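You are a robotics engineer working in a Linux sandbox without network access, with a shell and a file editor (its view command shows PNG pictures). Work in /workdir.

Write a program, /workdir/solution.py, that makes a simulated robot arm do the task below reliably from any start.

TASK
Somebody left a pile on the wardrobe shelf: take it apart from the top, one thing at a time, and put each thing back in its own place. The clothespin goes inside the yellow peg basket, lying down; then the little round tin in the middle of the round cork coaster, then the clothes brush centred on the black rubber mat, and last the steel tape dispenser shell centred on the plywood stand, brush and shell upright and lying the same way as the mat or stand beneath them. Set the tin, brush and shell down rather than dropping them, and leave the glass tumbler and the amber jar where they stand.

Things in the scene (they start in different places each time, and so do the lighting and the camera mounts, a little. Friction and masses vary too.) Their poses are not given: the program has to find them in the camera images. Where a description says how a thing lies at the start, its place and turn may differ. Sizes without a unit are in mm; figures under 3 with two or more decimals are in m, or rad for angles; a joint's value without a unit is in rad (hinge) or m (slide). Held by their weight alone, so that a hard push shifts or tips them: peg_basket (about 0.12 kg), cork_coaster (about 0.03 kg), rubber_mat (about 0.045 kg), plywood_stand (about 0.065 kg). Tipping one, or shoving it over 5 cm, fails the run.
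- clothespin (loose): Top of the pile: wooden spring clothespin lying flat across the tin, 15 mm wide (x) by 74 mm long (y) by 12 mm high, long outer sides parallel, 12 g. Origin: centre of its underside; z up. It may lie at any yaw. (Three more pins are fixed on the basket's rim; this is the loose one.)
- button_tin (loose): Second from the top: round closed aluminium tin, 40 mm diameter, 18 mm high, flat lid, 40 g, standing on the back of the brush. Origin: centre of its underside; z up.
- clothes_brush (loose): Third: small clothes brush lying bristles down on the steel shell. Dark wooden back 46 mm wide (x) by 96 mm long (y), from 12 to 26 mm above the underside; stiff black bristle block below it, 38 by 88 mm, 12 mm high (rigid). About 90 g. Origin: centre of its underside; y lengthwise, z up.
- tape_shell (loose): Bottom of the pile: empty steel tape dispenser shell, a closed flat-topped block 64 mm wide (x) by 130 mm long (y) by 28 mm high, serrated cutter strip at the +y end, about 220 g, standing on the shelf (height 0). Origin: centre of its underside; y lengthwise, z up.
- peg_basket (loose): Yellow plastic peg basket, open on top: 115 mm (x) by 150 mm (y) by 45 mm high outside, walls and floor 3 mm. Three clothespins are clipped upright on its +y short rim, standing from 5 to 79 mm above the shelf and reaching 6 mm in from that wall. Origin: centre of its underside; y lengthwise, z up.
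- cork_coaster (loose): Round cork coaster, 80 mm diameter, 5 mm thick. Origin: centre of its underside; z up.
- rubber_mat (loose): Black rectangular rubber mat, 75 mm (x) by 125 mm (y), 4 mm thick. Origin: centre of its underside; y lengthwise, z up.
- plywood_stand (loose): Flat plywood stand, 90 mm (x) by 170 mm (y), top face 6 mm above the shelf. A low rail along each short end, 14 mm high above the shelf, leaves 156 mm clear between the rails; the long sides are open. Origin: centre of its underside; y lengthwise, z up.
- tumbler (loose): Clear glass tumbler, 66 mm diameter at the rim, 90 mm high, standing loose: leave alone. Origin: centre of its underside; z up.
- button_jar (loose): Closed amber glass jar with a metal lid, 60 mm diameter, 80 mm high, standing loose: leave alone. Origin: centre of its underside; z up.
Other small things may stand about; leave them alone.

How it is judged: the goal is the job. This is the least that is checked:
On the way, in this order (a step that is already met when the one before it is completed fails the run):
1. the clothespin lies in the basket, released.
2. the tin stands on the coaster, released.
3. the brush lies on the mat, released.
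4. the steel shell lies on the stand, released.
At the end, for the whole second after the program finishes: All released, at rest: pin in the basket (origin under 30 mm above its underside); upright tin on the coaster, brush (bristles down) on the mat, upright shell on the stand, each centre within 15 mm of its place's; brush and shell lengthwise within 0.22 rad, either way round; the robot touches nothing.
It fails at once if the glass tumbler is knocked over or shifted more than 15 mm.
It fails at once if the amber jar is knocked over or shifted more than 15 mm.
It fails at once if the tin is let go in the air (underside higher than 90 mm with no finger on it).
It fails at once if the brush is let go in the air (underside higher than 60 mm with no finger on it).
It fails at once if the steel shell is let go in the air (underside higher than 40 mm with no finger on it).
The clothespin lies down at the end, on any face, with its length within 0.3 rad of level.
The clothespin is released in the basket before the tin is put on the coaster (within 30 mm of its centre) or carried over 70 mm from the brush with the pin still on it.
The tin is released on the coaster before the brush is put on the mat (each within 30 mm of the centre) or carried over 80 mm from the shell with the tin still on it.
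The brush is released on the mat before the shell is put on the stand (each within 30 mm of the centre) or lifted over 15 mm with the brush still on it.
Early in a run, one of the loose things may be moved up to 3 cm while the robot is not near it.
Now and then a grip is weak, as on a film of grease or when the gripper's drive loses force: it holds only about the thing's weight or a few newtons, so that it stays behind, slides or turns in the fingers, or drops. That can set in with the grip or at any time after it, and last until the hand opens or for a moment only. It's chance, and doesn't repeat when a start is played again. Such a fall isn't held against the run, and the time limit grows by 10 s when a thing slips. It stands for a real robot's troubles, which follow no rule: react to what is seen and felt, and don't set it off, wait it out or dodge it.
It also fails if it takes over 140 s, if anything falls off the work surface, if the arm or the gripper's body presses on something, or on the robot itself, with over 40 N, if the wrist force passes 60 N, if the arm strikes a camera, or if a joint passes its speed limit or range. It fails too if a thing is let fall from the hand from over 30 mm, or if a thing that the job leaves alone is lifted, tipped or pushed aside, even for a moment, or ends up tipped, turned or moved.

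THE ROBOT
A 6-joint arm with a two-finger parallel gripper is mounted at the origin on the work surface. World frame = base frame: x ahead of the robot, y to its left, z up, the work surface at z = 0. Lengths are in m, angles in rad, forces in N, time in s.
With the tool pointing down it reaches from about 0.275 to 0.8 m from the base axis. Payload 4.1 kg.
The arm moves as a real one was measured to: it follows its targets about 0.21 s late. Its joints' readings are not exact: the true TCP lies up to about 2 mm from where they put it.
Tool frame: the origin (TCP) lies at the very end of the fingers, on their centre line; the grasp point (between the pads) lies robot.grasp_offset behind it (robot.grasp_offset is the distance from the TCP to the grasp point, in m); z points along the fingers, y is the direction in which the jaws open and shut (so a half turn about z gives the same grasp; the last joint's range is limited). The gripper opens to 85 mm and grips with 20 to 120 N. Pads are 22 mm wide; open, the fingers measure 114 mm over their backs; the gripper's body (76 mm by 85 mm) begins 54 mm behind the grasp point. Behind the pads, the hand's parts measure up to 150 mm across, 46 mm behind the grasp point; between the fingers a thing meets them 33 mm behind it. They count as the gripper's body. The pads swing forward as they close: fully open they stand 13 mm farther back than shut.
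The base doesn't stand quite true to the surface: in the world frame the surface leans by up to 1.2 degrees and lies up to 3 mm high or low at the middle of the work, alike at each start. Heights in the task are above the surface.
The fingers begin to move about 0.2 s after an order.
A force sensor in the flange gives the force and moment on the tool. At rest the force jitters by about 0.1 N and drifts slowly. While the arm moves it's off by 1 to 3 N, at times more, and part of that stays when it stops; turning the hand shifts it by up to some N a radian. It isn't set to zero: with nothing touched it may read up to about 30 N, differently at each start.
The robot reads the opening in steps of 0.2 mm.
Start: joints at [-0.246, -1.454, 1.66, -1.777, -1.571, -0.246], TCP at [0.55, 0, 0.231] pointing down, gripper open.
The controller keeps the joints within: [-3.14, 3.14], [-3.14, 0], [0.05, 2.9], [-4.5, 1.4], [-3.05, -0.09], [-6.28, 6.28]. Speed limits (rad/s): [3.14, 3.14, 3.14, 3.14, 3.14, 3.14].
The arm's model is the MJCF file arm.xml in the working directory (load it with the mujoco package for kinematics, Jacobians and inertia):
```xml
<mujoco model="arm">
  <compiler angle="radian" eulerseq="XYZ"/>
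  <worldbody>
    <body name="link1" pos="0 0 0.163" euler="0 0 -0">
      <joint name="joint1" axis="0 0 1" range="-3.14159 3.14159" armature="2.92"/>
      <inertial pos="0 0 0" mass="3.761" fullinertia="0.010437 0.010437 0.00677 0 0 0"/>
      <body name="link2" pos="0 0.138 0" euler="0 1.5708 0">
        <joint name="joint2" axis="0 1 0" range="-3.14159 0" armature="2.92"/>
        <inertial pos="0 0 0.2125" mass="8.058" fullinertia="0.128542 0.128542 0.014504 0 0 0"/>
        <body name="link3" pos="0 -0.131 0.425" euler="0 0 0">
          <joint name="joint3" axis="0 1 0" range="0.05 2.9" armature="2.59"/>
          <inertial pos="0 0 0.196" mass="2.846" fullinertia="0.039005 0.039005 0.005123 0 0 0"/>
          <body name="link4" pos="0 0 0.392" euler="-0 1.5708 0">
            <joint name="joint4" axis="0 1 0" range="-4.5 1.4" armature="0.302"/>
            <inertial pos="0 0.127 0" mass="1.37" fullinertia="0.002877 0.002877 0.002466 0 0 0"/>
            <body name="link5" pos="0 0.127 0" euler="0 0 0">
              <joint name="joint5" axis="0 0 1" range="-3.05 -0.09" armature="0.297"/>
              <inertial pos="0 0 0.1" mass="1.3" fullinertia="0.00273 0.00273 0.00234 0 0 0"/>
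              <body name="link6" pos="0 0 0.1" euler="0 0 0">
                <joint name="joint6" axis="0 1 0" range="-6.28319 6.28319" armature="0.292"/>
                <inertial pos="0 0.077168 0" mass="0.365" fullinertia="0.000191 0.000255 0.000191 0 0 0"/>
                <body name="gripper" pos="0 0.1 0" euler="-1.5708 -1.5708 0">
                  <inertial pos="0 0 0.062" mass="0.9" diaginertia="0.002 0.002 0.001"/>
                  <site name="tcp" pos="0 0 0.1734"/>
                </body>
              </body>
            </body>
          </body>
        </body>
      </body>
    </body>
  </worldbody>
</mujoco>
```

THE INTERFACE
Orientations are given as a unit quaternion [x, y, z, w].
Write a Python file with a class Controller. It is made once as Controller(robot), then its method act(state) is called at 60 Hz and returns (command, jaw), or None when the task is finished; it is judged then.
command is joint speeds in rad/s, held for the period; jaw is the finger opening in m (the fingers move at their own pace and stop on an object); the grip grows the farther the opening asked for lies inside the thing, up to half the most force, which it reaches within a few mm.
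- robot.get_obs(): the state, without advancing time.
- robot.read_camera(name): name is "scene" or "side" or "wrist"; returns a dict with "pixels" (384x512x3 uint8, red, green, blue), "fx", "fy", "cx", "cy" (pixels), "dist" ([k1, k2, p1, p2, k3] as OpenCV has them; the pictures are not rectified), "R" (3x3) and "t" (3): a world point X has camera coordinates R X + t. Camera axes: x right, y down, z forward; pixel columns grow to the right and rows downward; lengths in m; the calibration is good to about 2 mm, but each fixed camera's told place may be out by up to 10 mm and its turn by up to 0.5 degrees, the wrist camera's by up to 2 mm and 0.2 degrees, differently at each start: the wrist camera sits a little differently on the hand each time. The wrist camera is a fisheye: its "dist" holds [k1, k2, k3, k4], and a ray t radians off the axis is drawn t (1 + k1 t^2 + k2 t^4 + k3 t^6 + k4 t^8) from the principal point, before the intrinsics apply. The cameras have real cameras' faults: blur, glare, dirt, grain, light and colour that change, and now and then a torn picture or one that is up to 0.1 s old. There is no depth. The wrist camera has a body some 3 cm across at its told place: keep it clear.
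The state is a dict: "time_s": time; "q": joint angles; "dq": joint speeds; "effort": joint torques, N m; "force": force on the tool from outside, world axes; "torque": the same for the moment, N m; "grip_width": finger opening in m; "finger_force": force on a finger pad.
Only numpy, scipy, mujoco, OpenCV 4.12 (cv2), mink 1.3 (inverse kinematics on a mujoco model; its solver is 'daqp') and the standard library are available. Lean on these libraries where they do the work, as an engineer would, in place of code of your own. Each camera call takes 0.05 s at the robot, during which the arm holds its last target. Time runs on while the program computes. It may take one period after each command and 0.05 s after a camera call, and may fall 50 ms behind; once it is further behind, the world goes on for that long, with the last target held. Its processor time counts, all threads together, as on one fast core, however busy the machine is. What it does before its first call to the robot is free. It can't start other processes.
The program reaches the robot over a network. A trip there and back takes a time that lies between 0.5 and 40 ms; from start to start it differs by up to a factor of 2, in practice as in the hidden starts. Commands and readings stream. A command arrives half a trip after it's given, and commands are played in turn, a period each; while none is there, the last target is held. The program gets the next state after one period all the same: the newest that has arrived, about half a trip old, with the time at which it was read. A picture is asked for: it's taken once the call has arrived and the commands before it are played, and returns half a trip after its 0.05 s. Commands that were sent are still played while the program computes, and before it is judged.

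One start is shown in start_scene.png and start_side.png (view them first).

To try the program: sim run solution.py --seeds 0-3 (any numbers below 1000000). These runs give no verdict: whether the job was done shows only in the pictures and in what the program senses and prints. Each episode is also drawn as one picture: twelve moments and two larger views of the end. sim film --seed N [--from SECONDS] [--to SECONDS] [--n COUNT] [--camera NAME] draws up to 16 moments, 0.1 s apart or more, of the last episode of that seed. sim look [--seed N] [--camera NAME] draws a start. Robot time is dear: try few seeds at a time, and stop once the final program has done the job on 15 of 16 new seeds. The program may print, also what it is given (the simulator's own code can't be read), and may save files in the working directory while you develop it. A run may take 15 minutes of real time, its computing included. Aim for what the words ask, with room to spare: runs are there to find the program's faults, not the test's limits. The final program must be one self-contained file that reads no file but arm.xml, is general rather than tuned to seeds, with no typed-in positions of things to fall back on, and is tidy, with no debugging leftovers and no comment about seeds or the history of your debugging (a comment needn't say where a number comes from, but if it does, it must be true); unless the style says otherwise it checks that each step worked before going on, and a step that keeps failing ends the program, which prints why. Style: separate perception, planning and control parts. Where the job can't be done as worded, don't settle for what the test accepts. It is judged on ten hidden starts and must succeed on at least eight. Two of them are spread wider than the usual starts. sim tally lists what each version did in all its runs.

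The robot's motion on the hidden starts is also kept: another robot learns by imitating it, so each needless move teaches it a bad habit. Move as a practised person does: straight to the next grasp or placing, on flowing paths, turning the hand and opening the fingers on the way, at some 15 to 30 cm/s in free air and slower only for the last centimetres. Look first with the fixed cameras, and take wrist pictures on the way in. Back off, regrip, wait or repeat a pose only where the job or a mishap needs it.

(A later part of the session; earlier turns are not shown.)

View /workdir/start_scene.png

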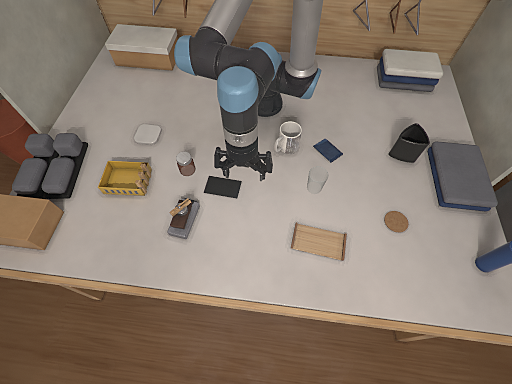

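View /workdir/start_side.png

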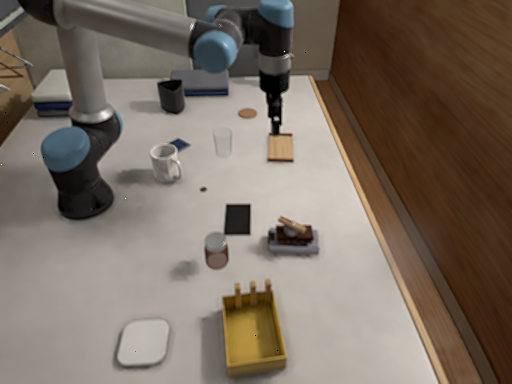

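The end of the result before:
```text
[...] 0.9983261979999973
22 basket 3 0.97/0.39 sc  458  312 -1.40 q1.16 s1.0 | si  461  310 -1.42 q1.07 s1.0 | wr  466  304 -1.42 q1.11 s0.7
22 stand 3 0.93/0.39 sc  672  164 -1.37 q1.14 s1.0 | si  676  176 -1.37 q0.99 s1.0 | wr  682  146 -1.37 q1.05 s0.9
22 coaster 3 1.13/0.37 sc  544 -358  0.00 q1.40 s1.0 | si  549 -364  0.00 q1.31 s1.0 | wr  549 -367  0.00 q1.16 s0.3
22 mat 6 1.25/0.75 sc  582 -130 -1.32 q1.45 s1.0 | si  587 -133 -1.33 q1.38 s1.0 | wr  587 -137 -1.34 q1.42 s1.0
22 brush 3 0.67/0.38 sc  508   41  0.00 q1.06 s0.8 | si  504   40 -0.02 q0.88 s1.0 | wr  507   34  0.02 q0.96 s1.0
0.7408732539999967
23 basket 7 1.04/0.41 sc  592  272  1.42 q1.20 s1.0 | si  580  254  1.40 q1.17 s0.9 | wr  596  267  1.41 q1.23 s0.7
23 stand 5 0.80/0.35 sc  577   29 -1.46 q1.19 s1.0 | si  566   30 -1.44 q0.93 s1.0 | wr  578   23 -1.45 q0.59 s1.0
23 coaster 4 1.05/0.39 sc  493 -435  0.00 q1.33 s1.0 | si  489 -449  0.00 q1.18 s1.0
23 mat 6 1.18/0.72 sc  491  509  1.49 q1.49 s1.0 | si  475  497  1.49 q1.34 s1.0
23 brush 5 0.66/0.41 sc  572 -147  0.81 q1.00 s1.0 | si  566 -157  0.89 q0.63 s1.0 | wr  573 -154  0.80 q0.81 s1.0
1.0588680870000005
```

```bash
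cd /workdir; cat > solution.py <<'E'
"""Takes the pile apart from the top and puts each thing in its own place.

Parts: models of the things and the robot; perception (View, Eyes); planning (clearances,
hand poses, routes); control (Arm); and the job that ties them together (Controller).

Positions are in the shelf frame: the base frame, levelled so that the shelf is z = 0.
A thing's pose is (x, y, yaw), with yaw along its length. The hand frame is the tool frame
turned z up, x toward the wrist camera; a hand pose is (x, y, z, yaw, pitch) of that frame.
"""
from collections import deque
from dataclasses import dataclass, field
from functools import lru_cache

import cv2
import mink
import mujoco
import numpy as np
from scipy import ndimage
from scipy.spatial.transform import Rotation

cv2.setNumThreads(1)


class JobFailed(Exception):
    """A step cannot be done; the message says why."""


# ------------------------------------------------------------------------ models

DT = 1 / 60
FULL_OPENING = 0.085

# The shelf in the base frame, z = a x + b y + c, measured by touching it with the fingertips.
SHELF_PLANE = (0.00807, 0.00825, -0.00449)


def frame(rotation, origin):
    result = np.eye(4)
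    result[:3, :3], result[:3, 3] = rotation, origin
    return result


def transform(matrix, points):
    return points @ matrix[:3, :3].T + matrix[:3, 3]


def turn(yaw, pitch=0.0):
    """The rotation by `pitch` about y and then by `yaw` about z."""
    c, s, cp, sp = np.cos(yaw), np.sin(yaw), np.cos(pitch), np.sin(pitch)
    return np.array([[c * cp, -s, c * sp], [s * cp, c, s * sp], [-sp, 0, cp]])


def wrap(angle):
    """The angle nearest to zero that differs from `angle` by half turns."""
    return (angle + np.pi / 2) % np.pi - np.pi / 2


def ramp(value, low, high):
    return np.clip((value - low) / (high - low), 0, 1)


def ease(value, low, high):
    share = ramp(value, low, high)
    return share * share * (3 - 2 * share)


SHELF = frame(Rotation.from_rotvec([SHELF_PLANE[1], -SHELF_PLANE[0], 0]).as_matrix(),
              [0, 0, SHELF_PLANE[2]])
FLIP = np.diag([1.0, -1, -1, 1])  # between the tool frame and the hand frame


@dataclass(frozen=True)
class Shape:
    """An upright prism: a disc, or a rectangle with its length along x."""
    length: float
    width: float
    top: float
    colour: str
    seat: float = 0.0     # height of the face that carries other things
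    bottom: float = 0.0   # where the full outline begins
    ends: float = 0.0     # height of what stands along the short ends
    round: bool = False
    hollow: bool = False

    def outline(self, count=48):
        """Points around the footprint, and their outward normals."""
        if self.round:
            angles = np.arange(count) * 2 * np.pi / count
            normals = np.c_[np.cos(angles), np.sin(angles)]
            return normals * self.width / 2, normals
        half = np.array([self.length, self.width]) / 2
        points, normals = [], []
        for normal in np.array([[1., 0], [0, 1], [-1, 0], [0, -1]]):
            along = np.abs(normal[::-1])
            n = count // 3 if along[0] else count // 6
            points.append((normal + np.linspace(-0.9, 0.9, n)[:, None] * along) * half)
            normals.append(np.tile(normal, (n, 1)))
        return np.vstack(points), np.vstack(normals)

    def hull(self):
        """Points around the prism's underside and top."""
        ring = self.outline(24)[0]
        if not self.round:
            corners = np.array([[1, 1], [1, -1], [-1, -1], [-1, 1]]) * [self.length / 2, self.width / 2]
            ring = np.vstack([ring, corners])
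        return np.vstack([np.c_[ring, np.full(len(ring), z)] for z in (0, self.top)])


SHAPES = {
    'pin': Shape(0.074, 0.015, 0.012, 'light wood'),
    'tin': Shape(0.040, 0.040, 0.018, 'metal', seat=0.018, round=True),
    'brush': Shape(0.096, 0.046, 0.026, 'dark wood', seat=0.026, bottom=0.012),
    'shell': Shape(0.130, 0.064, 0.028, 'steel', seat=0.028),
    'basket': Shape(0.150, 0.115, 0.045, 'yellow', seat=0.003, ends=0.079, hollow=True),
    'coaster': Shape(0.080, 0.080, 0.005, 'cork', seat=0.005, round=True),
    'mat': Shape(0.125, 0.075, 0.004, 'black', seat=0.004),
    'stand': Shape(0.170, 0.090, 0.006, 'wood', seat=0.006, ends=0.014),
    'jar': Shape(0.060, 0.060, 0.080, 'any', round=True),
    'tumbler': Shape(0.066, 0.066, 0.090, 'any', round=True),
}
END_WIDTH = 0.007  # of the stand's rails and the pins on the basket's rim
PILE = ('pin', 'tin', 'brush', 'shell')
PLACES = {'pin': 'basket', 'tin': 'coaster', 'brush': 'mat', 'shell': 'stand'}
BYSTANDERS = ('jar', 'tumbler')


@dataclass
class Thing:
    """A shape at a pose, with its underside at height `base`."""
    shape: Shape
    pose: np.ndarray
    base: float = 0.0

    @property
    def frame(self):
        return frame(turn(self.pose[2]), [*self.pose[:2], self.base])

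    def local(self, points):
        return (np.asarray(points)[..., :2] - self.pose[:2]) @ turn(self.pose[2])[:2, :2]

    def outside(self, points):
        """How far points lie outside the footprint; negative inside."""
        local = self.local(points)
        if self.shape.round:
            return np.linalg.norm(local, axis=-1) - self.shape.width / 2
        out = np.abs(local) - [self.shape.length / 2, self.shape.width / 2]
        return np.linalg.norm(np.maximum(out, 0), axis=-1) + np.minimum(out.max(axis=-1), 0)

    def distance(self, points):
        """How far 3D points are from the thing; negative inside."""
        def combined(beside, top):
            above = points[..., 2] - self.base - top
            return np.where((beside > 0) & (above > 0), np.hypot(beside, above), np.maximum(beside, above))

        shape, outside = self.shape, self.outside(points)
        result = combined(np.maximum(outside, -outside - 0.003) if shape.hollow else outside, shape.top)
        if shape.ends:
            short_of_end = shape.length / 2 - END_WIDTH - np.abs(self.local(points)[..., 0])
            result = np.minimum(result, combined(np.maximum(outside, short_of_end), shape.ends))
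        return result


@dataclass
class Grip:
    """A held thing: its underside's centre and its pitch in the hand frame."""
    name: str
    origin: np.ndarray
    pitch: float = 0.0
    sure: bool = True  # whether it is known to sit as it was taken

    def hull(self):
        return SHAPES[self.name].hull() @ turn(0, self.pitch).T + self.origin


def pad_setback(width):
    """How far the fingertips stand behind the TCP: the pads swing on a link."""
    return max(0.0, 0.0572 - np.sqrt(0.0575 ** 2 - (width / 2 - 0.0055) ** 2))


def hand_hulls(width):
    """Convex pieces of the hand at a given opening, as points in the hand frame."""
    tip, inner = pad_setback(width), width / 2

    def piece(half_depth, profile):
        return np.array([[x, y, z] for x in (-half_depth, half_depth) for y, z in profile])

    hulls = [np.vstack([piece(0.018, [(-0.03, 0.08), (0.03, 0.08)]),
                        piece(0.038, [(-0.043, 0.115), (0.043, 0.115)])])]
    pad = [(inner, tip), (inner + 0.009, tip), (inner + 0.016, tip + 0.04), (inner, tip + 0.04)]
    links = [(inner, tip + 0.04), (inner + 0.016, tip + 0.04), (inner + 0.034, tip + 0.05),
             (0.07, 0.1), (0.01, 0.09)]
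    for side in (-1, 1):
        hulls.append(piece(0.012, [(side * y, z) for y, z in pad]))
        hulls.append(piece(0.020, [(side * y, z) for y, z in links]))
    return hulls


class Kinematics:
    """The arm's model, seen from the shelf frame."""

    def __init__(self):
        self.model = mujoco.MjModel.from_xml_path('arm.xml')
        self.data = mujoco.MjData(self.model)
        self.from_base = np.linalg.inv(SHELF)

    def hand(self, q):
        """The hand frame at joint angles q."""
        self.data.qpos[:] = q
        mujoco.mj_kinematics(self.model, self.data)
        site = self.data.site('tcp')
        return self.from_base @ frame(site.xmat.reshape(3, 3), site.xpos) @ FLIP

    def arm_hulls(self, q):
        """Convex pieces that cover the links and the wrist, as points."""
        palm = transform(self.hand(q), np.array([0, 0, 0.11]))
        joints = list(transform(self.from_base, self.data.xpos[1:]))
        elbow = transform(self.from_base, self.data.xpos[2] + self.data.xmat[2].reshape(3, 3) @ [0, 0, 0.425])
        chain = [np.zeros(3), *joints[:2], elbow, *joints[2:], palm]
        radii = [0.08, 0.075, 0.07, 0.07, 0.06, 0.055, 0.055, 0.05, 0.04]
        ball = np.array([p for p in np.ndindex(3, 3, 3) if p != (1, 1, 1)]) - 1.0
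        ball /= np.linalg.norm(ball, axis=1, keepdims=True)
        return [np.vstack([a + r * ball, b + r * ball]) for a, b, r in zip(chain, chain[1:], radii)]


def in_work_area(points, margin=0.0):
    """Whether points on the shelf are within the arm's reach, in front of it."""
    radius = np.linalg.norm(points, axis=-1)
    return (radius > 0.275 - margin) & (radius < 0.8 + margin) & (points[..., 0] > 0.2 - margin)


# -------------------------------------------------------------------- perception

@lru_cache(maxsize=None)
def rectifier(fisheye, fx, fy, cx, cy, dist):
    """Pinhole intrinsics, the maps that redraw a picture for them, and the pixels they fill."""
    told = np.array([[fx, 0, cx], [0, fy, cy], [0, 0, 1]])
    size = (624, 448) if fisheye else (512, 384)
    pinhole = told.copy()
    pinhole[:2, 2] += (np.array(size) - (512, 384)) / 2
    build = cv2.fisheye.initUndistortRectifyMap if fisheye else cv2.initUndistortRectifyMap
    maps = build(told, np.array(dist), np.eye(3), pinhole, size, cv2.CV_16SC2)
    filled = cv2.remap(np.full((384, 512), 255, np.uint8), *maps, cv2.INTER_LINEAR) == 255
    return pinhole, maps, cv2.erode(filled.astype(np.uint8), np.ones((7, 7), np.uint8))


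def colour_likeness(colour, picture):
    """How well each pixel of a picture (white = the shelf) suits a material, 0 to 1."""
    r, g, b = cv2.split(picture)
    light = (r + g + b) / 3
    warm = (r - b) / (r + b + 0.15)
    red = (r - g) / (r + g + 0.15)
    if colour == 'yellow':
        return ramp(warm - 2.2 * red, 0.02, 0.22)
    if colour == 'wood':
        return ramp(warm, 0.04, 0.14) * ramp(warm - 2.2 * red, 0.3, 0.15)
    if colour == 'light wood':
        return ramp(warm, 0.04, 0.16) * ramp(light, 0.3, 0.5) * ramp(warm - 2.2 * red, 0.3, 0.15)
    if colour == 'cork':
        return ramp(red, 0.02, 0.1) * ramp(light, 0.3, 0.5)
    if colour == 'black':
        return ramp(light, 0.9, 0.35) * ramp(r - b, 0.3, 0.15)
    if colour == 'dark wood':
        return ramp(red, 0.01, 0.07) * ramp(light, 0.8, 0.55)
    if colour == 'metal':
        return ramp(warm, 0.12, 0.04) * ramp(light, 0.2, 0.45)
    if colour == 'steel':
        return ramp(light, 0.95, 0.65) * ramp(warm, 0.14, 0.05)
    return ramp(np.abs(light - 1) + 2 * np.abs(red), 0.02, 0.2)


@lru_cache(maxsize=None)
def template(shape):
    """A shape's upper and lower outline, the outline's normals, and points on its top face."""
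    ring, normals = shape.outline()

    def at(points, z):
        return np.c_[points, np.broadcast_to(z, len(points))]

    railed = (normals[:, 0] != 0) & (shape.ends > 0) & (not shape.hollow)
    inner = np.vstack([0.3 * ring[::6], 0.65 * ring[1::3]])
    return (at(ring, np.where(railed, shape.ends, shape.top)), at(ring, shape.bottom),
            at(normals, 0), at(inner, shape.top))


class View:
    """One picture, rectified and divided by the shelf's own colour, with its camera."""

    LEVELS = 4

    def __init__(self, shot, fisheye, blockers):
        pinhole, maps, filled = rectifier(fisheye, shot['fx'], shot['fy'], shot['cx'], shot['cy'],
                                          tuple(shot['dist']))
        extrinsic = np.c_[shot['R'], shot['t']] @ SHELF
        self.eye = -extrinsic[:, :3].T @ extrinsic[:, 3]
        self.focal = pinhole[0, 0]
        self.matrix = pinhole @ extrinsic
        self.clear = filled.copy()
        self.hide(blockers)
        picture = cv2.remap(shot['pixels'], *maps, cv2.INTER_LINEAR).astype(np.float32)
        self.pyramid = self._pyramid(picture / self._shelf_colour(picture))
        self.features = {}

    def hide(self, blockers):
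        """Leaves out of all matching what lies behind the given convex point sets."""
        for hull in blockers:
            outline = cv2.convexHull(self.project(hull).round().astype(np.int32))
            cv2.fillConvexPoly(self.clear, outline, 0)
            cv2.polylines(self.clear, [outline], True, 0, 7)
        self.masks = self._pyramid(self.clear.astype(np.float32))
        self.masked = {}

    def project(self, points):
        image = points @ self.matrix[:, :3].T + self.matrix[:, 3]
        return image[..., :2] / np.maximum(image[..., 2:], 0.01)

    def pixel_size(self, point):
        return np.linalg.norm(point - self.eye) / self.focal

    def _pyramid(self, image):
        levels = [image]
        while len(levels) < self.LEVELS:
            levels.append(cv2.pyrDown(levels[-1]))
        return levels

    def _shelf_colour(self, picture, step=16):
        """The bare shelf's colour at each pixel: a robust quadratic fit over the work area."""
        small = cv2.resize(picture, None, fx=1 / step, fy=1 / step, interpolation=cv2.INTER_AREA)
        rows, cols = np.indices(small.shape[:2]).reshape(2, -1)
        u, v = (cols + 0.5) * step, (rows + 0.5) * step
        ground = np.c_[u, v, np.ones_like(u)] @ np.linalg.inv(self.matrix[:, [0, 1, 3]]).T
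        usable = in_work_area(ground[:, :2] / ground[:, 2:], 0.05)
        usable &= cv2.erode(self.clear, np.ones((step, step), np.uint8))[v.astype(int), u.astype(int)] > 0
        if usable.sum() < 20:
            usable[:] = True
        logs = np.log(small.reshape(-1, 3) + 2)
        u, v = [(w - w[usable].mean()) / (2 * w[usable].std() + 1) for w in (u, v)]
        terms = np.c_[np.ones_like(u), u, v, u * u, u * v, v * v]
        light, spread = logs.mean(axis=1), np.ptp(logs, axis=1)
        plain = usable & (spread <= np.percentile(spread[usable], 60))
        fit = np.tile(np.median(logs[plain & (light >= np.median(light[plain]))], axis=0), (len(u), 1))
        for tolerance in (0.2, 0.12, 0.08):
            error = logs - fit
            misfit = np.abs(error.mean(axis=1)) + 2 * np.ptp(error, axis=1)
            weighted = terms.T * usable / (1 + (misfit / tolerance) ** 4)
            fit = terms @ np.linalg.solve(weighted @ terms + np.diag([1e-6] + [0.5] * 5), weighted @ logs)
        fit = np.clip(fit, fit[usable].min(axis=0), fit[usable].max(axis=0))
        return cv2.resize(np.exp(fit).reshape(small.shape).astype(np.float32), picture.shape[1::-1])

    def _edges(self, level):
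        """Edge strength (0 to 1) times the cosine and sine of twice the gradient's angle."""
        picture = cv2.sqrt(cv2.GaussianBlur(self.pyramid[level], (5, 5), 0.8) + 0.02)
        dx = cv2.Sobel(picture, -1, 1, 0, scale=1 / 8)
        dy = cv2.Sobel(picture, -1, 0, 1, scale=1 / 8)
        xx, yy, xy = (cv2.transform(m, np.full((1, 3), 1 / 3)) for m in (dx * dx, dy * dy, dx * dy))
        strength = cv2.sqrt(xx + yy + 1e-12)
        gain = 1 / (strength * (strength + 0.012 + 2 * np.median(strength[::4, ::4])))
        return cv2.merge([(xx - yy) * gain, 2 * xy * gain])

    def feature(self, kind, level):
        """The edges, or the likeness (-1 to 1) to a colour; 0 where the view is blocked."""
        key = kind, level
        if key not in self.features:
            self.features[key] = (self._edges(level) if kind == 'edges' else
                                  2 * colour_likeness(kind, self.pyramid[level]) - 1)
        if key not in self.masked:
            mask = self.masks[level]
            self.masked[key] = self.features[key] * (cv2.merge([mask, mask]) if kind == 'edges' else mask)
        return self.masked[key]

    def sample(self, image, level, points, shifts=np.zeros((1, 3))):
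        """Values of a pyramid image at each point (columns) moved by each shift (rows)."""
        a = (points @ self.matrix[:, :3].T + self.matrix[:, 3]).T.astype(np.float32)
        b = (shifts @ self.matrix[:, :3].T).T.astype(np.float32)
        depth = np.maximum(a[2] + b[2][:, None], 0.01) * 2 ** level
        return cv2.remap(image, (a[0] + b[0][:, None]) / depth, (a[1] + b[1][:, None]) / depth,
                         cv2.INTER_LINEAR)

    def coverage(self, shape, origin, rotation):
        """The share of a shape's outline in clear view, and the share that fixes its weakest direction."""
        top, _, normals, _ = template(shape)
        seen = self.sample(self.masks[0], 0, top @ rotation.T + origin)[0] / len(top)
        return float(seen.sum()), float(np.linalg.eigvalsh(normals[:, :2].T * seen @ normals[:, :2])[0])

    def match(self, shape, origin, rotation, shifts, step):
        """How well the picture shows `shape` there, for each shift. `step` sets the blur."""
        pixel = self.pixel_size(origin)
        level = int(np.clip(np.ceil(np.log2(step / pixel / 2.5)), 0, self.LEVELS - 1))
        top, bottom, normals, inner = (p @ rotation.T for p in template(shape))
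        top, bottom, inner = top + origin, bottom + origin, inner + origin
        facing = np.einsum('ij,ij->i', normals, self.eye - top) > 0

        points = np.vstack([top, bottom[facing]])
        tangents = np.vstack([normals, normals[facing]]) @ (rotation[:, [1, 0]] * [1, -1] @ rotation[:, :2].T).T
        weights = np.r_[np.where(facing, 0.5, 1.0), np.full(facing.sum(), 0.5)]
        if shape.round and shape.top > shape.width:
            rims = np.flatnonzero(facing != np.roll(facing, 1))
            walls = np.linspace(bottom[rims], top[rims], 14).reshape(-1, 3)
            points = np.vstack([points, walls])
            tangents = np.vstack([tangents, np.tile(rotation[:, 2], (len(walls), 1))])
            weights = np.r_[weights, np.ones(len(walls))]
        du, dv = (self.project(points + 1e-3 * tangents) - self.project(points)).T
        weights /= weights.sum() * (du * du + dv * dv + 1e-12)
        expected = np.c_[dv * dv - du * du, -2 * du * dv] * weights[:, None]
        found = self.sample(self.feature('edges', level), level, points, shifts).reshape(len(shifts), -1)
        edge_score = found @ expected.ravel().astype(np.float32)

        level = max(level, int(pixel < 0.0012))
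        silhouette = np.where(facing[:, None], bottom, top)
        margin = normals * max(0.002, 1.2 * pixel * 2 ** level)
        points = np.vstack([silhouette - margin, silhouette + margin, inner])
        weights = np.repeat([0.15 / len(top), -0.3 / len(top), 0.15 / len(inner)],
                            [len(top), len(top), len(inner)]).astype(np.float32)
        return edge_score + self.sample(self.feature(shape.colour, level), level, points, shifts) @ weights


@lru_cache(maxsize=None)
def unit_disc(radius):
    grid = np.mgrid[-radius:radius + 1, -radius:radius + 1, 0:1].reshape(3, -1).T
    return grid[np.linalg.norm(grid, axis=1) <= radius + 0.5]


@dataclass
class Fit:
    pose: np.ndarray
    score: float
    seen: float
    fixed: float

    @property
    def quality(self):
        """The score that a full view as good as the visible part would have had."""
        return self.score / max(self.seen, 0.3)


def coarse_to_fine(score, start, reach, swing, step, finest, lever):
    """Maximises score(offsets, angle, step) over two offsets and an angle, on ever finer grids."""
    def search(centre, reach, swing, step):
        offsets = centre[:2] + step * unit_disc(int(np.ceil(reach / step - 1e-6)))[:, :2]
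        count = int(np.ceil(swing * lever / step - 1e-6))
        results = []
        for angle in centre[2] + np.arange(-count, count + 1) * step / lever:
            scores = score(offsets, angle, step)
            results.append((float(scores.max()), np.r_[offsets[scores.argmax()], angle]))
        return sorted(results, key=lambda result: -result[0])

    results = search(np.asarray(start, float), reach, swing, step)[:2]
    while step > finest * 1.01:
        coarse, step = step, max(step / 2.5, finest)
        finer = [search(best, 1.5 * coarse, min(swing, 0.79 * coarse / lever), step)[0] for _, best in results]
        results = [max(finer, key=lambda result: result[0])]
    return results[0]


def fit_thing(view, guess, reach, swing, pull=0.0):
    """The best pose within `reach` and `swing` of a guessed Thing; `pull` is the cost per metre from it."""
    shape = guess.shape
    finest = max(0.0005, 0.4 * view.pixel_size(np.r_[guess.pose[:2], guess.base]))

    def score(positions, yaw, step):
        centre = positions[len(positions) // 2]
        shifts = np.c_[positions - centre, np.zeros(len(positions))]
        return (view.match(shape, np.r_[centre, guess.base], turn(yaw), shifts, step)
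                - pull * np.linalg.norm(positions - guess.pose[:2], axis=1))

    step = max(min(reach / 4, shape.width / 4, 0.008), finest)
    best, pose = coarse_to_fine(score, guess.pose, reach, 0 if shape.round else swing, step, finest,
                                0.4 * shape.length)
    return Fit(pose, best, *view.coverage(shape, np.r_[pose[:2], guess.base], turn(pose[2])))


def fit_grip(view, hand, grip, reach, swing):
    """How a held thing sits between the pads: (quality, origin, pitch)."""
    shape = SHAPES[grip.name]
    middle = np.array([0, 0, shape.top / 2])

    def origin_at(offset, pitch):
        return np.array([offset[0], 0, offset[1]]) - turn(0, pitch) @ middle

    def score(offsets, pitch, step):
        centre = offsets[len(offsets) // 2]
        shifts = (offsets - centre) @ hand[:3, [0, 2]].T
        origin = transform(hand, origin_at(centre, pitch))
        return view.match(shape, origin, hand[:3, :3] @ turn(0, pitch), shifts, step)

    start = np.r_[(grip.origin + turn(0, grip.pitch) @ middle)[[0, 2]], grip.pitch]
    best, found = coarse_to_fine(score, start, reach, swing, min(reach / 3, 0.004), 0.0006, 0.3 * shape.length)
    origin = origin_at(found[:2], found[2])
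    seen, _ = view.coverage(shape, transform(hand, origin), hand[:3, :3] @ turn(0, found[2]))
    return best / max(seen, 0.3), origin, found[2]


def colour_spots(view, shape, base, count):
    """The points of the work area that best suit a shape's colour and size."""
    step = 0.008
    grid = np.mgrid[0.1:0.9:step, -0.85:0.85:step].transpose(1, 2, 0)
    points = np.c_[grid.reshape(-1, 2), np.full(grid[..., 0].size, base + (shape.top + shape.bottom) / 2)]
    likeness = view.sample(view.feature(shape.colour, 0) + view.masks[0], 0, points)
    likeness = likeness.reshape(grid.shape[:2])
    size = np.sqrt(shape.length * shape.width) / step
    blobs = cv2.GaussianBlur(likeness, (0, 0), 0.3 * size) - cv2.GaussianBlur(likeness, (0, 0), 0.7 * size)
    peaks = (blobs == ndimage.maximum_filter(blobs, 5)) & (blobs > 0.02) & in_work_area(grid, 0.02)
    return grid[peaks][np.argsort(-blobs[peaks])[:count]]


def outline_spots(views, shape, count):
    """The points of the work area where all views best show a round shape's outline."""
    step, tile = 0.005, 30
    grid = np.mgrid[0.25:0.849:step, -0.6:0.599:step].transpose(1, 2, 0)
    total = np.zeros(grid.shape[:2])
    for view in views:
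        scores = np.zeros_like(total)
        for i, j in np.ndindex(grid.shape[0] // tile, grid.shape[1] // tile):
            cells = np.s_[i * tile:(i + 1) * tile, j * tile:(j + 1) * tile]
            points = np.c_[grid[cells].reshape(-1, 2), np.zeros(tile * tile)]
            centre = points.mean(axis=0)
            scores[cells] = view.match(shape, centre, np.eye(3), points - centre, step).reshape(tile, tile)
        total += ndimage.maximum_filter(scores, 5)
    total = ndimage.gaussian_filter(total, 1)
    peaks = (total == ndimage.maximum_filter(total, 9)) & in_work_area(grid)
    return grid[peaks][np.argsort(-total[peaks])[:count]]


def agreed_score(fits):
    """One score for a thing's fits in several views."""
    return sum(fit.score for fit in fits.values()) / (sum(fit.seen for fit in fits.values()) + 0.4)


def agreed_pose(fits):
    """The mean pose of the fits that agree with the best one."""
    best = max(fits.values(), key=lambda fit: fit.score)
    trust = {'scene': 1.0, 'side': 0.5, 'wrist': 4.0}
    offsets = np.array([[*(fit.pose[:2] - best.pose[:2]), wrap(fit.pose[2] - best.pose[2])]
                        for fit in fits.values()])
    weights = [trust[camera] * (fit is best or fit.seen > 0.7 and fit.quality > 0.75 * best.quality)
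               for camera, fit in fits.items()]
    return best.pose + np.average(offsets, axis=0, weights=weights)


class Eyes:
    """Finds the things in the pictures and keeps their poses up to date."""

    LEAST_QUALITY = 0.5

    def __init__(self, robot, kinematics):
        self.robot, self.kinematics = robot, kinematics
        self.things = {}
        self.in_scene = {}  # the fits in the scene camera, with that camera's own error in them
        self.mount = None   # the hand frame in the wrist camera's frame

    def look(self, camera, state, grip=None):
        """A View from one camera, and the hand frame at that moment."""
        shot = self.robot.read_camera(camera)
        hand = self.kinematics.hand(state['q'])
        if camera == 'wrist':
            to_camera = frame(shot['R'], shot['t']) @ SHELF
            if self.mount is None:
                self.mount = to_camera @ hand
            hand = np.linalg.inv(to_camera) @ self.mount
        hulls = hand_hulls(state['grip_width']) + ([grip.hull()] if grip else [])
        blockers = [transform(hand, hull) for hull in hulls]
        if camera != 'wrist':
            blockers += self.kinematics.arm_hulls(state['q'])
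        return View(shot, camera == 'wrist', blockers), hand

    def survey(self, state):
        """Finds every thing, with the arm at rest."""
        views = {camera: self.look(camera, state)[0] for camera in ('scene', 'side', 'wrist')}
        for name in ('basket', 'stand', 'coaster', 'mat'):
            self._adopt(name, self._sightings(views, name, 0.0), 0.55)
        self._find_pile(views)
        for name in BYSTANDERS:
            spots = [spot for spot in outline_spots(views.values(), SHAPES[name], 16) if self._vacant(spot)]
            guesses = [Thing(SHAPES[name], np.r_[spot, 0]) for spot in spots[:3]]
            self._adopt(name, [self._fit_all(views, guess, 0.015, 0) for guess in guesses], 0.0)

    def _vacant(self, point):
        return all(thing.outside(point) > 0.02 for thing in self.things.values())

    def _fit_all(self, views, guess, reach, swing):
        origin, rotation = np.r_[guess.pose[:2], guess.base], turn(guess.pose[2])
        return {camera: fit_thing(view, guess, reach, swing, pull=2.0) for camera, view in views.items()
                if view.coverage(guess.shape, origin, rotation)[0] > 0.3}

    def _sightings(self, views, name, base):
        """For each free spot of the right colour, the thing's fits there in all views."""
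        shape, tried, sightings = SHAPES[name], [], []
        for view in views.values():
            for spot in colour_spots(view, shape, base, 3):
                if self._vacant(spot) and all(np.linalg.norm(spot - other) > 0.03 for other in tried):
                    fit = fit_thing(view, Thing(shape, np.r_[spot, 0], base), 0.03, np.pi / 2)
                    if fit.quality > 0.4:
                        tried += [fit.pose[:2]] if fit.seen > 0.8 else []
                        sightings.append(self._fit_all(views, Thing(shape, fit.pose, base), 0.022, 0.05))
        return sightings

    def _adopt(self, name, sightings, least):
        best = max(sightings, key=agreed_score, default={})
        if agreed_score(best) <= least:
            raise JobFailed(f'cannot find the {name}')
        self.things[name] = Thing(SHAPES[name], agreed_pose(best))
        self.in_scene[name] = best.get('scene')

    def _find_pile(self, views):
        """The pile is where a brush is seen with a shell under it and a pin over it."""
        bases = dict(zip(PILE[::-1], np.cumsum([0] + [SHAPES[name].seat for name in PILE[:0:-1]])))
        piles = []
        for brush in sorted(self._sightings(views, 'brush', bases['brush']), key=agreed_score)[-3:]:
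            layers = {'brush': brush}
            for name, swing in (('shell', 0.4), ('pin', np.pi / 2)):
                layers[name] = {camera: fit_thing(views[camera], Thing(SHAPES[name], fit.pose, bases[name]),
                                                  0.02, swing) for camera, fit in brush.items()}
            piles.append((np.mean([agreed_score(fits) for fits in layers.values()]), layers))
        score, layers = max(piles, key=lambda pile: pile[0], default=(0, None))
        if score < 0.4:
            raise JobFailed('cannot find the pile')
        for name in PILE:
            self.things[name] = Thing(SHAPES[name], agreed_pose(layers.get(name, layers['pin'])), bases[name])

    def notice_moves(self, state, names):
        """Follows things that have been moved since the scene camera last saw them."""
        view, _ = self.look('scene', state)
        for name in names:
            before, thing = self.in_scene[name], self.things[name]
            if before is None or before.seen < 0.5:
                continue
            guess = Thing(thing.shape, before.pose)
            fit = fit_thing(view, guess, 0.036, 0.3, pull=2.0)
            moved = np.linalg.norm(fit.pose[:2] - before.pose[:2]) > 0.006
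            if moved and fit.fixed > 0.1 and fit.quality > 0.75 * before.quality:
                if fit.score > fit_thing(view, guess, 0.002, 0).score + 0.1:
                    thing.pose = thing.pose + fit.pose - before.pose
                    self.in_scene[name] = fit

    def track(self, view, name, reach, swing):
        """Updates a thing's pose from a wrist view. Returns whether it was seen well enough."""
        thing = self.things[name]
        fit = fit_thing(view, thing, reach, swing, pull=2.0)
        if fit.quality < self.LEAST_QUALITY or fit.fixed < 0.08:
            return False
        shift = np.r_[fit.pose[:2] - thing.pose[:2], 0]
        for under in self.supports(name):
            under.pose = under.pose + shift
        thing.pose = fit.pose
        return True

    def supports(self, name):
        """The things of the pile that a thing lies on."""
        thing = self.things[name]
        lower = [self.things[other] for other in PILE[PILE.index(name) + 1:]] if name in PILE else []
        return [other for other in lower if other.base < thing.base and other.outside(thing.pose) < 0]

    def check_grip(self, view, hand, grip):
        """Updates a Grip from a wrist view, then hides the held thing in that view."""
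        quality, origin, pitch = fit_grip(view, hand, grip, 0.003, 0.03)
        if quality < 0.85:
            wide = fit_grip(view, hand, grip, 0.02, 0.7)
            if wide[0] > max(quality + 0.15, self.LEAST_QUALITY):
                quality, origin, pitch = wide
        if quality < self.LEAST_QUALITY:
            grip.sure = False
        elif abs(origin[2] - grip.origin[2]) > 0.004 or abs(pitch - grip.pitch) > 0.1:
            grip.origin, grip.pitch, grip.sure = origin, pitch, False
        view.hide([transform(hand, grip.hull())])

    def seat_height(self, name, point):
        """The height at which a thing would lie at a point."""
        return max([other.base + other.shape.seat for key, other in self.things.items()
                    if key != name and other.shape.seat and other.outside(point) < 0], default=0.0)

    def search(self, view, name, around, reach):
        """Looks in a wrist view for a thing that has got away. Returns whether it was found."""
        shape, found = SHAPES[name], []
        bases = {0.0} | {other.base + other.shape.seat for key, other in self.things.items()
                         if key != name and other.shape.seat and other.outside(around) < reach}
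        for base in bases:
            spots = [spot for spot in colour_spots(view, shape, base, 6) if np.linalg.norm(spot - around) < reach]
            for spot in [around, *spots]:
                fit = fit_thing(view, Thing(shape, np.r_[spot, 0], base), 0.04, np.pi / 2)
                if fit.seen > 0.6 and abs(self.seat_height(name, fit.pose) - base) < 0.001:
                    found.append((fit.quality, Thing(shape, fit.pose, base)))
        quality, thing = max(found, key=lambda item: item[0], default=(0, None))
        if quality > self.LEAST_QUALITY + 0.1:
            self.things[name] = thing
        return quality > self.LEAST_QUALITY + 0.1

    def likely_spots(self, state, name):
        """Where on the bare shelf the fixed cameras see something like a lost thing, best first."""
        views = {camera: self.look(camera, state)[0] for camera in ('scene', 'side')}
        lost = self.things.pop(name)
        sightings = sorted(filter(None, self._sightings(views, name, 0.0)), key=agreed_score, reverse=True)
        self.things[name] = lost
        return [agreed_pose(fits)[:2] for fits in sightings]


# ---------------------------------------------------------------------- planning

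TRAVEL_HEIGHT = 0.112  # of the lowest carried point: above everything on the shelf
TIP_HEIGHT = {'pin': 0.0035, 'tin': 0.0045, 'brush': 0.010, 'shell': 0.010}  # over the thing's underside
APPROACH_OPENING = {'pin': 0.040, 'tin': 0.062, 'brush': 0.068, 'shell': FULL_OPENING}
RELEASE_GAP = 0.012
ROOM = 0.018  # clearance that is enough


def body_points(width, grip=None):
    """Points on the hand, the wrist camera and the held thing, in the hand frame."""
    camera = np.array([[0.095, y, 0.125] for y in (-0.005, 0.03)])
    return np.vstack([*hand_hulls(width), camera, *([grip.hull()] if grip else [])])


def clearances(poses, body, obstacles):
    """The distance from the body to each obstacle (columns) at each hand pose (rows)."""
    points = np.array([body @ turn(*pose[3:]).T + pose[:3] for pose in poses])
    return np.array([thing.distance(points).min(axis=1) for thing in obstacles]).T


def roomiest(poses, costs, body, obstacles):
    """The cheapest of some hand poses, counting a lack of room as a high cost."""
    lack = np.maximum(ROOM - clearances(poses, body, obstacles), 0)
    return poses[int(np.argmin(costs + (lack * 200).sum(axis=1) + (lack > ROOM - 0.002).sum(axis=1) * 10))]


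def nearest_yaw(axis, yaw):
    """The hand's yaw along an axis, with the least turning and the wrist well within its range."""
    result = yaw + wrap(axis - yaw)
    return result - np.pi * np.sign(result) if abs(result) > 1.25 * np.pi else result


def grasp_pose(name, thing, yaw, obstacles):
    """The hand pose for taking a thing across its middle, coming from `yaw`."""
    height = thing.base + TIP_HEIGHT[name] - pad_setback(thing.shape.width)
    yaws = yaw + np.linspace(-1.5, 1.5, 21) if thing.shape.round else [nearest_yaw(thing.pose[2], yaw)]
    poses = np.array([[*thing.pose[:2], height, option, 0] for option in yaws])
    return roomiest(poses, np.abs(poses[:, 3] - yaw), body_points(APPROACH_OPENING[name]), obstacles)


def placing_pose(grip, place, yaw, obstacles):
    """The hand pose at which the held thing rests level on its place, coming from `yaw`."""
    shape = SHAPES[grip.name]
    along = nearest_yaw(place.pose[2], yaw)
    yaws = (yaw + np.linspace(-1.5, 1.5, 21) if shape.round else
            along + np.linspace(-0.4, 0.4, 9) if place.shape.hollow else [along])
    pitch = -np.clip(grip.pitch, -0.5, 0.5)
    height = place.shape.seat - (grip.hull() @ turn(0, pitch).T)[:, 2].min()
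    poses = np.array([[*(place.pose[:2] - (turn(option, pitch) @ grip.origin)[:2]), height, option, pitch]
                      for option in yaws])
    return roomiest(poses, np.abs(poses[:, 3] - yaw), body_points(shape.width + RELEASE_GAP), obstacles)


def is_placed(thing, place):
    """Whether a thing lies in its place, with room to spare."""
    if abs(thing.base - place.shape.seat) > 0.001:
        return False
    if place.shape.hollow:
        return place.outside(transform(thing.frame, thing.shape.hull())).max() < 0.002
    aligned = thing.shape.round or abs(wrap(thing.pose[2] - place.pose[2])) < 0.12
    return aligned and np.linalg.norm(thing.pose[:2] - place.pose[:2]) < 0.009


def arch(start, goal, lift, drop, height, roundings, bow):
    """Hand poses that rise by `lift`, curve over at `height`, and come down the last `drop` vertically."""
    span = goal[:2] - start[:2]
    length = max(np.linalg.norm(span), 1e-6)
    share = (1 - np.cos(np.linspace(0, np.pi, 121))) / 2
    across = np.array([-span[1], span[0]]) / length
    xy = start[:2] + share[:, None] * span + (bow * np.sin(np.pi * share))[:, None] * across
    low_start, low_goal = start[2] + lift, goal[2] + drop
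    height = max(height, low_goal)
    z = height + max(low_start - height, 0) * (1 - ease(share, 0, 1))
    for way, low, rounding in ((share, min(low_start, height), roundings[0]), (1 - share, low_goal, roundings[1])):
        z -= (height - low) * (1 - np.sqrt(1 - ramp(way * length, min(rounding, length / 2), 0) ** 2))
    middle = np.c_[xy, z]
    arc = np.r_[0, np.cumsum(np.linalg.norm(np.diff(middle, axis=0), axis=1))]
    angles = start[3:] + ease(arc, 0, arc[-1] + 1e-9)[:, None] * (goal[3:] - start[3:])
    middle = np.c_[middle, angles]
    return np.vstack([np.linspace(start, middle[0], 12)[:-1], middle, np.linspace(middle[-1], goal, 24)[1:]])


def plan_path(start, goal, lift, drop, height, body, obstacles, shun=()):
    """The roundest arch that keeps clear of the obstacles and passes beside the things in `shun`."""
    def shortfall(poses, end):
        room = clearances(np.vstack([poses, end]), body, obstacles)
        return (np.minimum(ROOM, 0.7 * room[-1]) - room.min(axis=0)).max()

    def overflight(bow):
        poses = arch(start, goal, lift, drop, height, (0.05, 0.05), bow)[20:-30:4, :2]
        near = sum(np.maximum(0.075 - thing.outside(poses), 0).max() for thing in shun)
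        return 3 * near + abs(bow) + (~in_work_area(poses)).any()

    bow = min(np.linalg.norm(goal[:2] - start[:2]) * np.linspace(-0.25, 0.25, 11), key=overflight) if shun else 0
    roundings = [0.08, 0.08]
    for side, half, end in ((0, np.s_[8:72:3], start), (1, np.s_[72:-20:3], goal)):
        for rounding in (0.08, 0.05, 0.03, 0.015):
            roundings[side] = rounding
            if shortfall(arch(start, goal, lift, drop, height, roundings, bow)[half], end) <= 0:
                break
    return arch(start, goal, lift, drop, height, roundings, bow)


class Route:
    """A path of hand poses with a speed limit along it; its goal can be corrected on the way."""

    SPEED = 0.28
    ACCELERATION = 0.9
    LEVER = 0.16     # metres of path that a radian of turning counts as
    SETTLING = 0.2   # near the end, the speed is the distance left over this time

    def __init__(self, poses, drop, last_speed=0.015):
        self.drop, self.last_speed = drop, last_speed
        self._lay_out(poses)

    def _lay_out(self, poses):
        """Resamples the poses evenly and finds the speed limit at each."""
        scale = np.array([1, 1, 1, self.LEVER, self.LEVER])
        arc = np.r_[0, np.cumsum(np.linalg.norm(np.diff(poses * scale, axis=0), axis=1) + 1e-9)]
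        self.marks = np.linspace(0, arc[-1], max(int(arc[-1] / 0.002), 4))
        self.poses = np.column_stack([np.interp(self.marks, arc, column) for column in poses.T])
        self.done, spacing = 0.0, self.marks[1]
        heading = np.gradient(self.poses * scale, spacing, axis=0)
        bend = ndimage.gaussian_filter1d(np.linalg.norm(np.gradient(heading, spacing, axis=0), axis=1), 3)
        limits = np.minimum(self.SPEED, np.sqrt(1.5 * self.ACCELERATION / (bend + 1e-6)))
        limits = np.minimum(limits, self.last_speed + (arc[-1] - self.marks) / self.SETTLING)
        braking = 2 * self.ACCELERATION * self.marks
        self.limits = np.sqrt(np.minimum.accumulate((limits ** 2 + braking)[::-1])[::-1] - braking)

    @property
    def goal(self):
        return self.poses[-1]

    @property
    def left(self):
        return self.marks[-1] - self.done

    def here(self):
        return np.array([np.interp(self.done, self.marks, column) for column in self.poses.T])

    def advance(self, speed):
        """Goes on for one period from `speed`; returns the new speed."""
        limit = np.interp(self.done, self.marks, self.limits)
        speed = np.clip(limit, speed - 2.5 * self.ACCELERATION * DT, speed + self.ACCELERATION * DT)
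        self.done = min(self.done + speed * DT, self.marks[-1])
        return speed

    def redirect(self, goal):
        """Bends the rest of the path to a new goal, before its vertical end if there is time."""
        ahead = self.marks > self.done
        if ahead.any():
            span = max(self.left - self.drop, min(self.left, 0.015))
            bent = self.poses + ease(self.marks, self.done, self.done + span)[:, None] * (goal - self.goal)
            self._lay_out(np.vstack([self.here(), bent[ahead]]))


# ----------------------------------------------------------------------- control

class Arm:
    """Turns a reference hand pose into joint speeds, and watches the wrist force.

    The generator methods yield one joint-speed command per period.
    """

    def __init__(self, kinematics):
        self.kinematics = kinematics
        self.configuration = mink.Configuration(kinematics.model)
        self.task = mink.FrameTask('tcp', 'site', position_cost=1.0, orientation_cost=0.3)
        self.limits = [mink.ConfigurationLimit(kinematics.model),
                       mink.VelocityLimit(kinematics.model, {f'joint{i}': 2.6 for i in range(1, 7)})]
        self.forces = deque(maxlen=24)
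        self.state = self.reference = None
        self.speed = 0.0
        self.jaw = FULL_OPENING

    def sense(self, state):
        self.state = state
        self.forces.append(state['force'])
        if self.reference is None:
            self.configuration.update(state['q'])
            hand = self.kinematics.hand(state['q'])
            self.reference = np.r_[hand[:3, 3], np.arctan2(hand[1, 0], hand[0, 0]), -np.arcsin(hand[2, 0])]

    @property
    def position(self):
        return self.kinematics.hand(self.state['q'])[:3, 3]

    @property
    def holding(self):
        return self.state['finger_force'] > 0.5 or self.state['grip_width'] > self.jaw + 0.002

    def touching(self):
        """Whether the upward force has just risen by more than motion alone explains."""
        usual = np.median(np.array(self.forces)[:12, 2])
        return self.state['force'][2] - usual > 2.0 + 14 * np.linalg.norm(self.state['dq'][:3])

    def command(self, pose):
        self.reference = np.array(pose)
        target = SHELF @ frame(turn(*pose[3:]), pose[:3]) @ FLIP
        self.task.set_target(mink.SE3.from_matrix(target))
        speeds = mink.solve_ik(self.configuration, [self.task], DT, 'daqp', 1e-7, limits=self.limits)
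        self.configuration.integrate_inplace(speeds, DT)
        return speeds

    def wait(self, seconds, until=lambda: False):
        self.speed = 0.0
        for _ in range(round(seconds / DT)):
            if until():
                return
            yield self.command(self.reference)

    def follow(self, route, until=lambda: False):
        """Follows a route. Returns whether `until` cut it short."""
        while route.left > 0:
            if until():
                return True
            self.speed = route.advance(self.speed)
            yield self.command(route.here())
        return False

    def brake(self, route):
        """Comes to rest along a route."""
        while self.speed > 0 and route.left > 0:
            self.speed -= 2 * Route.ACCELERATION * DT
            route.done = min(route.done + max(self.speed, 0) * DT, route.marks[-1])
            yield self.command(route.here())
        yield from self.wait(0.3)

    def stop_at_contact(self):
        """Stops a descent. The reference runs ahead of the arm, so it is pulled back past it briefly."""
        height = self.position[2]
        lead = max(height - self.reference[2], 0)
        for z in [height + lead] * 5 + [height]:
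            yield self.command(np.r_[self.reference[:2], z, self.reference[3:]])
        self.speed = 0.0

    def creep_down(self, lowest, speed, until):
        """Descends slowly until something is touched. Returns whether it was."""
        while self.position[2] > lowest and not until():
            if self.touching():
                yield from self.stop_at_contact()
                return True
            yield self.command(self.reference - [0, 0, speed * DT, 0, 0])
        return False

    def move_fingers(self, width):
        """Orders an opening and waits until the fingers reach it or press on something."""
        closing, self.jaw = width < self.jaw, width
        yield from self.wait(0.22)
        if closing:
            yield from self.wait(0.7, lambda: self.state['finger_force'] > 15)
        else:
            yield from self.wait(0.7, lambda: self.state['grip_width'] > width - 0.004)


# ----------------------------------------------------------------------- the job

class Controller:
    ATTEMPTS = 5
    SQUEEZE = 0.004  # how far inside a thing the fingers are ordered

    def __init__(self, robot):
        kinematics = Kinematics()
        self.arm = Arm(kinematics)
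        self.eyes = Eyes(robot, kinematics)
        self.things = self.eyes.things
        self.lift = 0.0  # the rise that frees the fingers from the thing they were last around
        self.job = self.run()

    def act(self, state):
        self.arm.sense(state)
        speeds = next(self.job, None)
        return None if speeds is None else (speeds, self.arm.jaw)

    def report(self, text):
        print(f"{self.arm.state['time_s']:6.1f} s  {text}")

    def run(self):
        try:
            self.eyes.survey(self.arm.state)
            for name in PILE:
                yield from self.put_away(name)
                self.report(f'the {name} is in its place')
            yield from self.rise(0.07)
        except JobFailed as reason:
            self.report(f'stopping: {reason}')

    def put_away(self, name):
        for attempt in range(self.ATTEMPTS):
            grip = yield from self.pick(name, careful=attempt > 0)
            if not (grip and (yield from self.place(grip))):
                yield from self.find_again(name)
            if is_placed(self.things[name], self.things[PLACES[name]]):
                return
        raise JobFailed(f'the {name} is still not in its place after {self.ATTEMPTS} attempts')

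    def obstacles(self, *but):
        return [thing for name, thing in self.things.items() if name not in but]

    def wrist_view(self, grip=None):
        view, hand = self.eyes.look('wrist', self.arm.state)
        if grip:
            self.eyes.check_grip(view, hand, grip)
        return view

    def pick(self, name, careful):
        """Goes to a thing and takes it. Returns the Grip, or None."""
        arm, thing = self.arm, self.things[name]
        opening = APPROACH_OPENING[name]
        others = [other for other in self.obstacles(name)
                  if not any(other is under for under in self.eyes.supports(name))]
        goal = grasp_pose(name, thing, arm.reference[3], others)
        drop = thing.base + thing.shape.top + 0.022 - goal[2]
        near = np.linalg.norm(goal[:2] - arm.reference[:2]) < 0.03
        height = goal[2] + drop + 0.01 if near else max(TRAVEL_HEIGHT, goal[2] + drop + 0.03)
        route = Route(plan_path(arm.reference, goal, self.lift, drop, height, body_points(opening),
                                self.obstacles()), drop)
        free = min(arm.reference[2] + self.lift + 0.03, height - 0.005)
        yield from arm.follow(route, lambda: arm.reference[2] >= free or near or route.left < drop + 0.2)
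        arm.jaw = opening

        def sight(reach):
            seen = self.eyes.track(self.wrist_view(), name, reach, 0.4)
            return seen, grasp_pose(name, thing, route.goal[3], others)

        if not (yield from self.approach(route, sight, lambda: False)):
            self.report(f'the {name} is not where it was')
            return None
        self.lift = goal[2] + drop - 0.015 - route.goal[2]
        if careful:
            route.last_speed, route.SETTLING = 0.008, 0.8
            route.redirect(route.goal)
        if (yield from arm.follow(route, arm.touching)):
            yield from arm.stop_at_contact()
            self.report(f'the fingers met something on the way down to the {name}')
            if arm.position[2] + pad_setback(thing.shape.width) > thing.base + thing.shape.top - 0.006:
                return None
        arm.jaw = thing.shape.width - self.SQUEEZE
        yield arm.command(arm.reference)
        self.eyes.notice_moves(arm.state, (PLACES[name], *BYSTANDERS))
        yield from arm.wait(0.8, lambda: arm.state['finger_force'] > 15)
        yield from arm.wait(0.05)
        if not arm.holding or abs(arm.state['grip_width'] - thing.shape.width) > 0.005:
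            self.report(f"no proper grip on the {name}: opening {arm.state['grip_width'] * 1000:.0f} mm")
            return None
        offset = turn(arm.reference[3]).T @ (np.r_[thing.pose[:2], thing.base] - arm.reference[:3])
        return Grip(name, offset * [1, 0, 1])

    def approach(self, route, sight, lost):
        """Follows a route to its vertical end, correcting its goal from wrist pictures.

        sight(reach) returns whether the target was seen, and the goal. Returns whether it was seen.
        """
        arm, known = self.arm, False
        for before_drop in (0.15, 0.06, 0.0):
            if route.left < route.drop + before_drop - 0.03:
                continue
            yield from arm.follow(route, lambda: route.left <= route.drop + before_drop or lost())
            if lost():
                return False
            seen, goal = sight(0.025 if known else 0.045)
            known |= seen
            if before_drop or (seen and np.linalg.norm((goal - route.goal)[:2]) < 0.007):
                route.redirect(goal)
                doubt = False
            else:
                doubt = seen or not known
        if doubt:
            yield from arm.brake(route)
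            known, goal = sight(0.045)
            if known:
                above = np.r_[goal[:2], arm.reference[2], goal[3:]]
                route._lay_out(np.array([arm.reference, above, goal]))
        return known

    def place(self, grip):
        """Carries the held thing to its place and sets it down. Returns whether it was seen there."""
        arm, name = self.arm, grip.name
        thing, place = self.things[name], self.things[PLACES[name]]
        others = self.obstacles(name) if place.shape.hollow else self.obstacles(name, PLACES[name])
        self.last_seen = arm.position

        def lost():
            if arm.holding:
                self.last_seen = arm.position
            return not arm.holding

        def aim(yaw):
            return placing_pose(grip, place, yaw, others) + [0, 0, 0.001 if grip.sure else 0.008, 0, 0]

        def sight(reach):
            seen = self.eyes.track(self.wrist_view(grip), PLACES[name], reach, 0.2)
            return seen, aim(route.goal[3])

        goal = aim(arm.reference[3])
        drop = 0.045 if place.shape.hollow else 0.035
        route = Route(plan_path(arm.reference, goal, 0.012, drop, TRAVEL_HEIGHT - grip.origin[2],
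                                body_points(thing.shape.width, grip), self.obstacles(name),
                                [self.things[other] for other in BYSTANDERS]), drop, 0.006)
        if not (yield from self.approach(route, sight, lost)) and not lost():
            raise JobFailed(f'cannot see the {PLACES[name]} under the hand')
        if (yield from arm.follow(route, lambda: arm.touching() or lost())) and not lost():
            yield from arm.stop_at_contact()
            if arm.position[2] > route.goal[2] + 0.001:
                yield from arm.wait(0.4)
                yield from arm.creep_down(route.goal[2] - 0.02, 0.01, lost)
        else:
            yield from arm.creep_down(route.goal[2] - 0.02, 0.006 if grip.sure else 0.01, lost)
        if lost():
            self.report(f'the {name} has slipped out of the fingers')
            thing.pose[:2] = self.last_seen[:2]
            yield from arm.brake(route)
            return False

        hand = frame(turn(*arm.reference[3:]), arm.reference[:3])
        thing.pose, thing.base = np.r_[transform(hand, grip.origin)[:2], arm.reference[3]], place.shape.seat
        self.lift = max(thing.base + thing.shape.top, place.shape.top) + 0.004 - arm.reference[2]
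        yield from arm.move_fingers(thing.shape.width + RELEASE_GAP)
        return self.eyes.track(self.wrist_view(), name, 0.012, 0.15)

    def rise(self, distance):
        start = self.arm.reference
        yield from self.arm.follow(Route(np.array([start, start + [0, 0, distance, 0, 0]]), 0, 0.06))
        yield from self.arm.wait(0.25)

    def hover(self, point, height=0.17):
        """Brings the wrist camera to rest over a point."""
        arm = self.arm
        goal = np.r_[point[:2], height, arm.reference[3], 0]
        lift = np.clip(TRAVEL_HEIGHT - arm.reference[2], 0, 0.06)
        yield from arm.follow(Route(arch(arm.reference, goal, lift, 0, height, (0.03, 0.03), 0), 0, 0.04))
        yield from arm.wait(0.3)
        self.lift = 0.0

    def find_again(self, name):
        """Finds a thing that is not where it should be: nearby first, then anywhere."""
        arm, around = self.arm, self.things[name].pose[:2].copy()
        yield from arm.move_fingers(max(APPROACH_OPENING[name], arm.state['grip_width']))
        if self.eyes.search(self.wrist_view(), name, around, 0.06):
            return
        yield from self.hover(around)
        if self.eyes.search(self.wrist_view(), name, around, 0.25):
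            return
        for spot in self.eyes.likely_spots(arm.state, name)[:2]:
            yield from self.hover(spot)
            if self.eyes.search(self.wrist_view(), name, spot, 0.1):
                return
        raise JobFailed(f'cannot find the {name} lying the right way up')
E
cat > dev/off.py <<'E'
import pickle,time,sys
sys.path.insert(0,'.')
from solution import *
import solution as S
def draw(im,v,shape,origin,R,col,txt=''):
    p=v.project(template(shape)[0]@R.T+origin)
    for a in p: cv2.circle(im,tuple(int(round(x)) for x in np.clip(a,-1e4,1e4)),0 if v.focal<300 or v.focal>350 else 1,col,-1)
    cv2.putText(im,txt,tuple(int(x) for x in np.clip(p.max(0),-1e4,1e4)),0,.35,col)
def show(v): 
    im=np.clip(v.pyramid[0][...,::-1]*190,0,255); im[v.clear==0]=im[v.clear==0]*.8+(40,0,0); return im.clip(0,255).astype(np.uint8).copy()
def sheet(ims,n,name):
    ims=list(ims)+[np.zeros_like(ims[0])]*(-len(ims)%n)
    cv2.imwrite(name,np.vstack([np.hstack(ims[j:j+n]) for j in range(0,len(ims),n)]))
E
cat > dev/t3.py <<'E'
exec(open('dev/off.py').read())
K=Kinematics();ims=[]
for s in range(24):
    d=pickle.load(open('data/s%d.pkl'%s,'rb'))
    class R:
        def read_camera(self,n): return d[n][0]
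    e=Eyes(R(),K);t=time.process_time();e.survey(d['st']);t=time.process_time()-t
    v=e.look('scene',d['st'])[0];im=show(v)
    for n,th in e.things.items(): draw(im,v,th.shape,th.frame[:3,3],th.frame[:3,:3],(0,0,255),n[:1])
    ims.append(im[90:300,60:450])
    gap=min((th.outside(e.things[b].pose)-.032,n,b) for b in BYSTANDERS for n,th in e.things.items() if n not in BYSTANDERS)
    print(s,'%.2f'%t,[(e.things[b].pose[:2]*1e3).round().tolist() for b in BYSTANDERS],'gap %.3f %s %s'%gap)
sheet(ims,4,'pics/m0.png')
E
OMP_NUM_THREADS=1 python dev/t3.py
```

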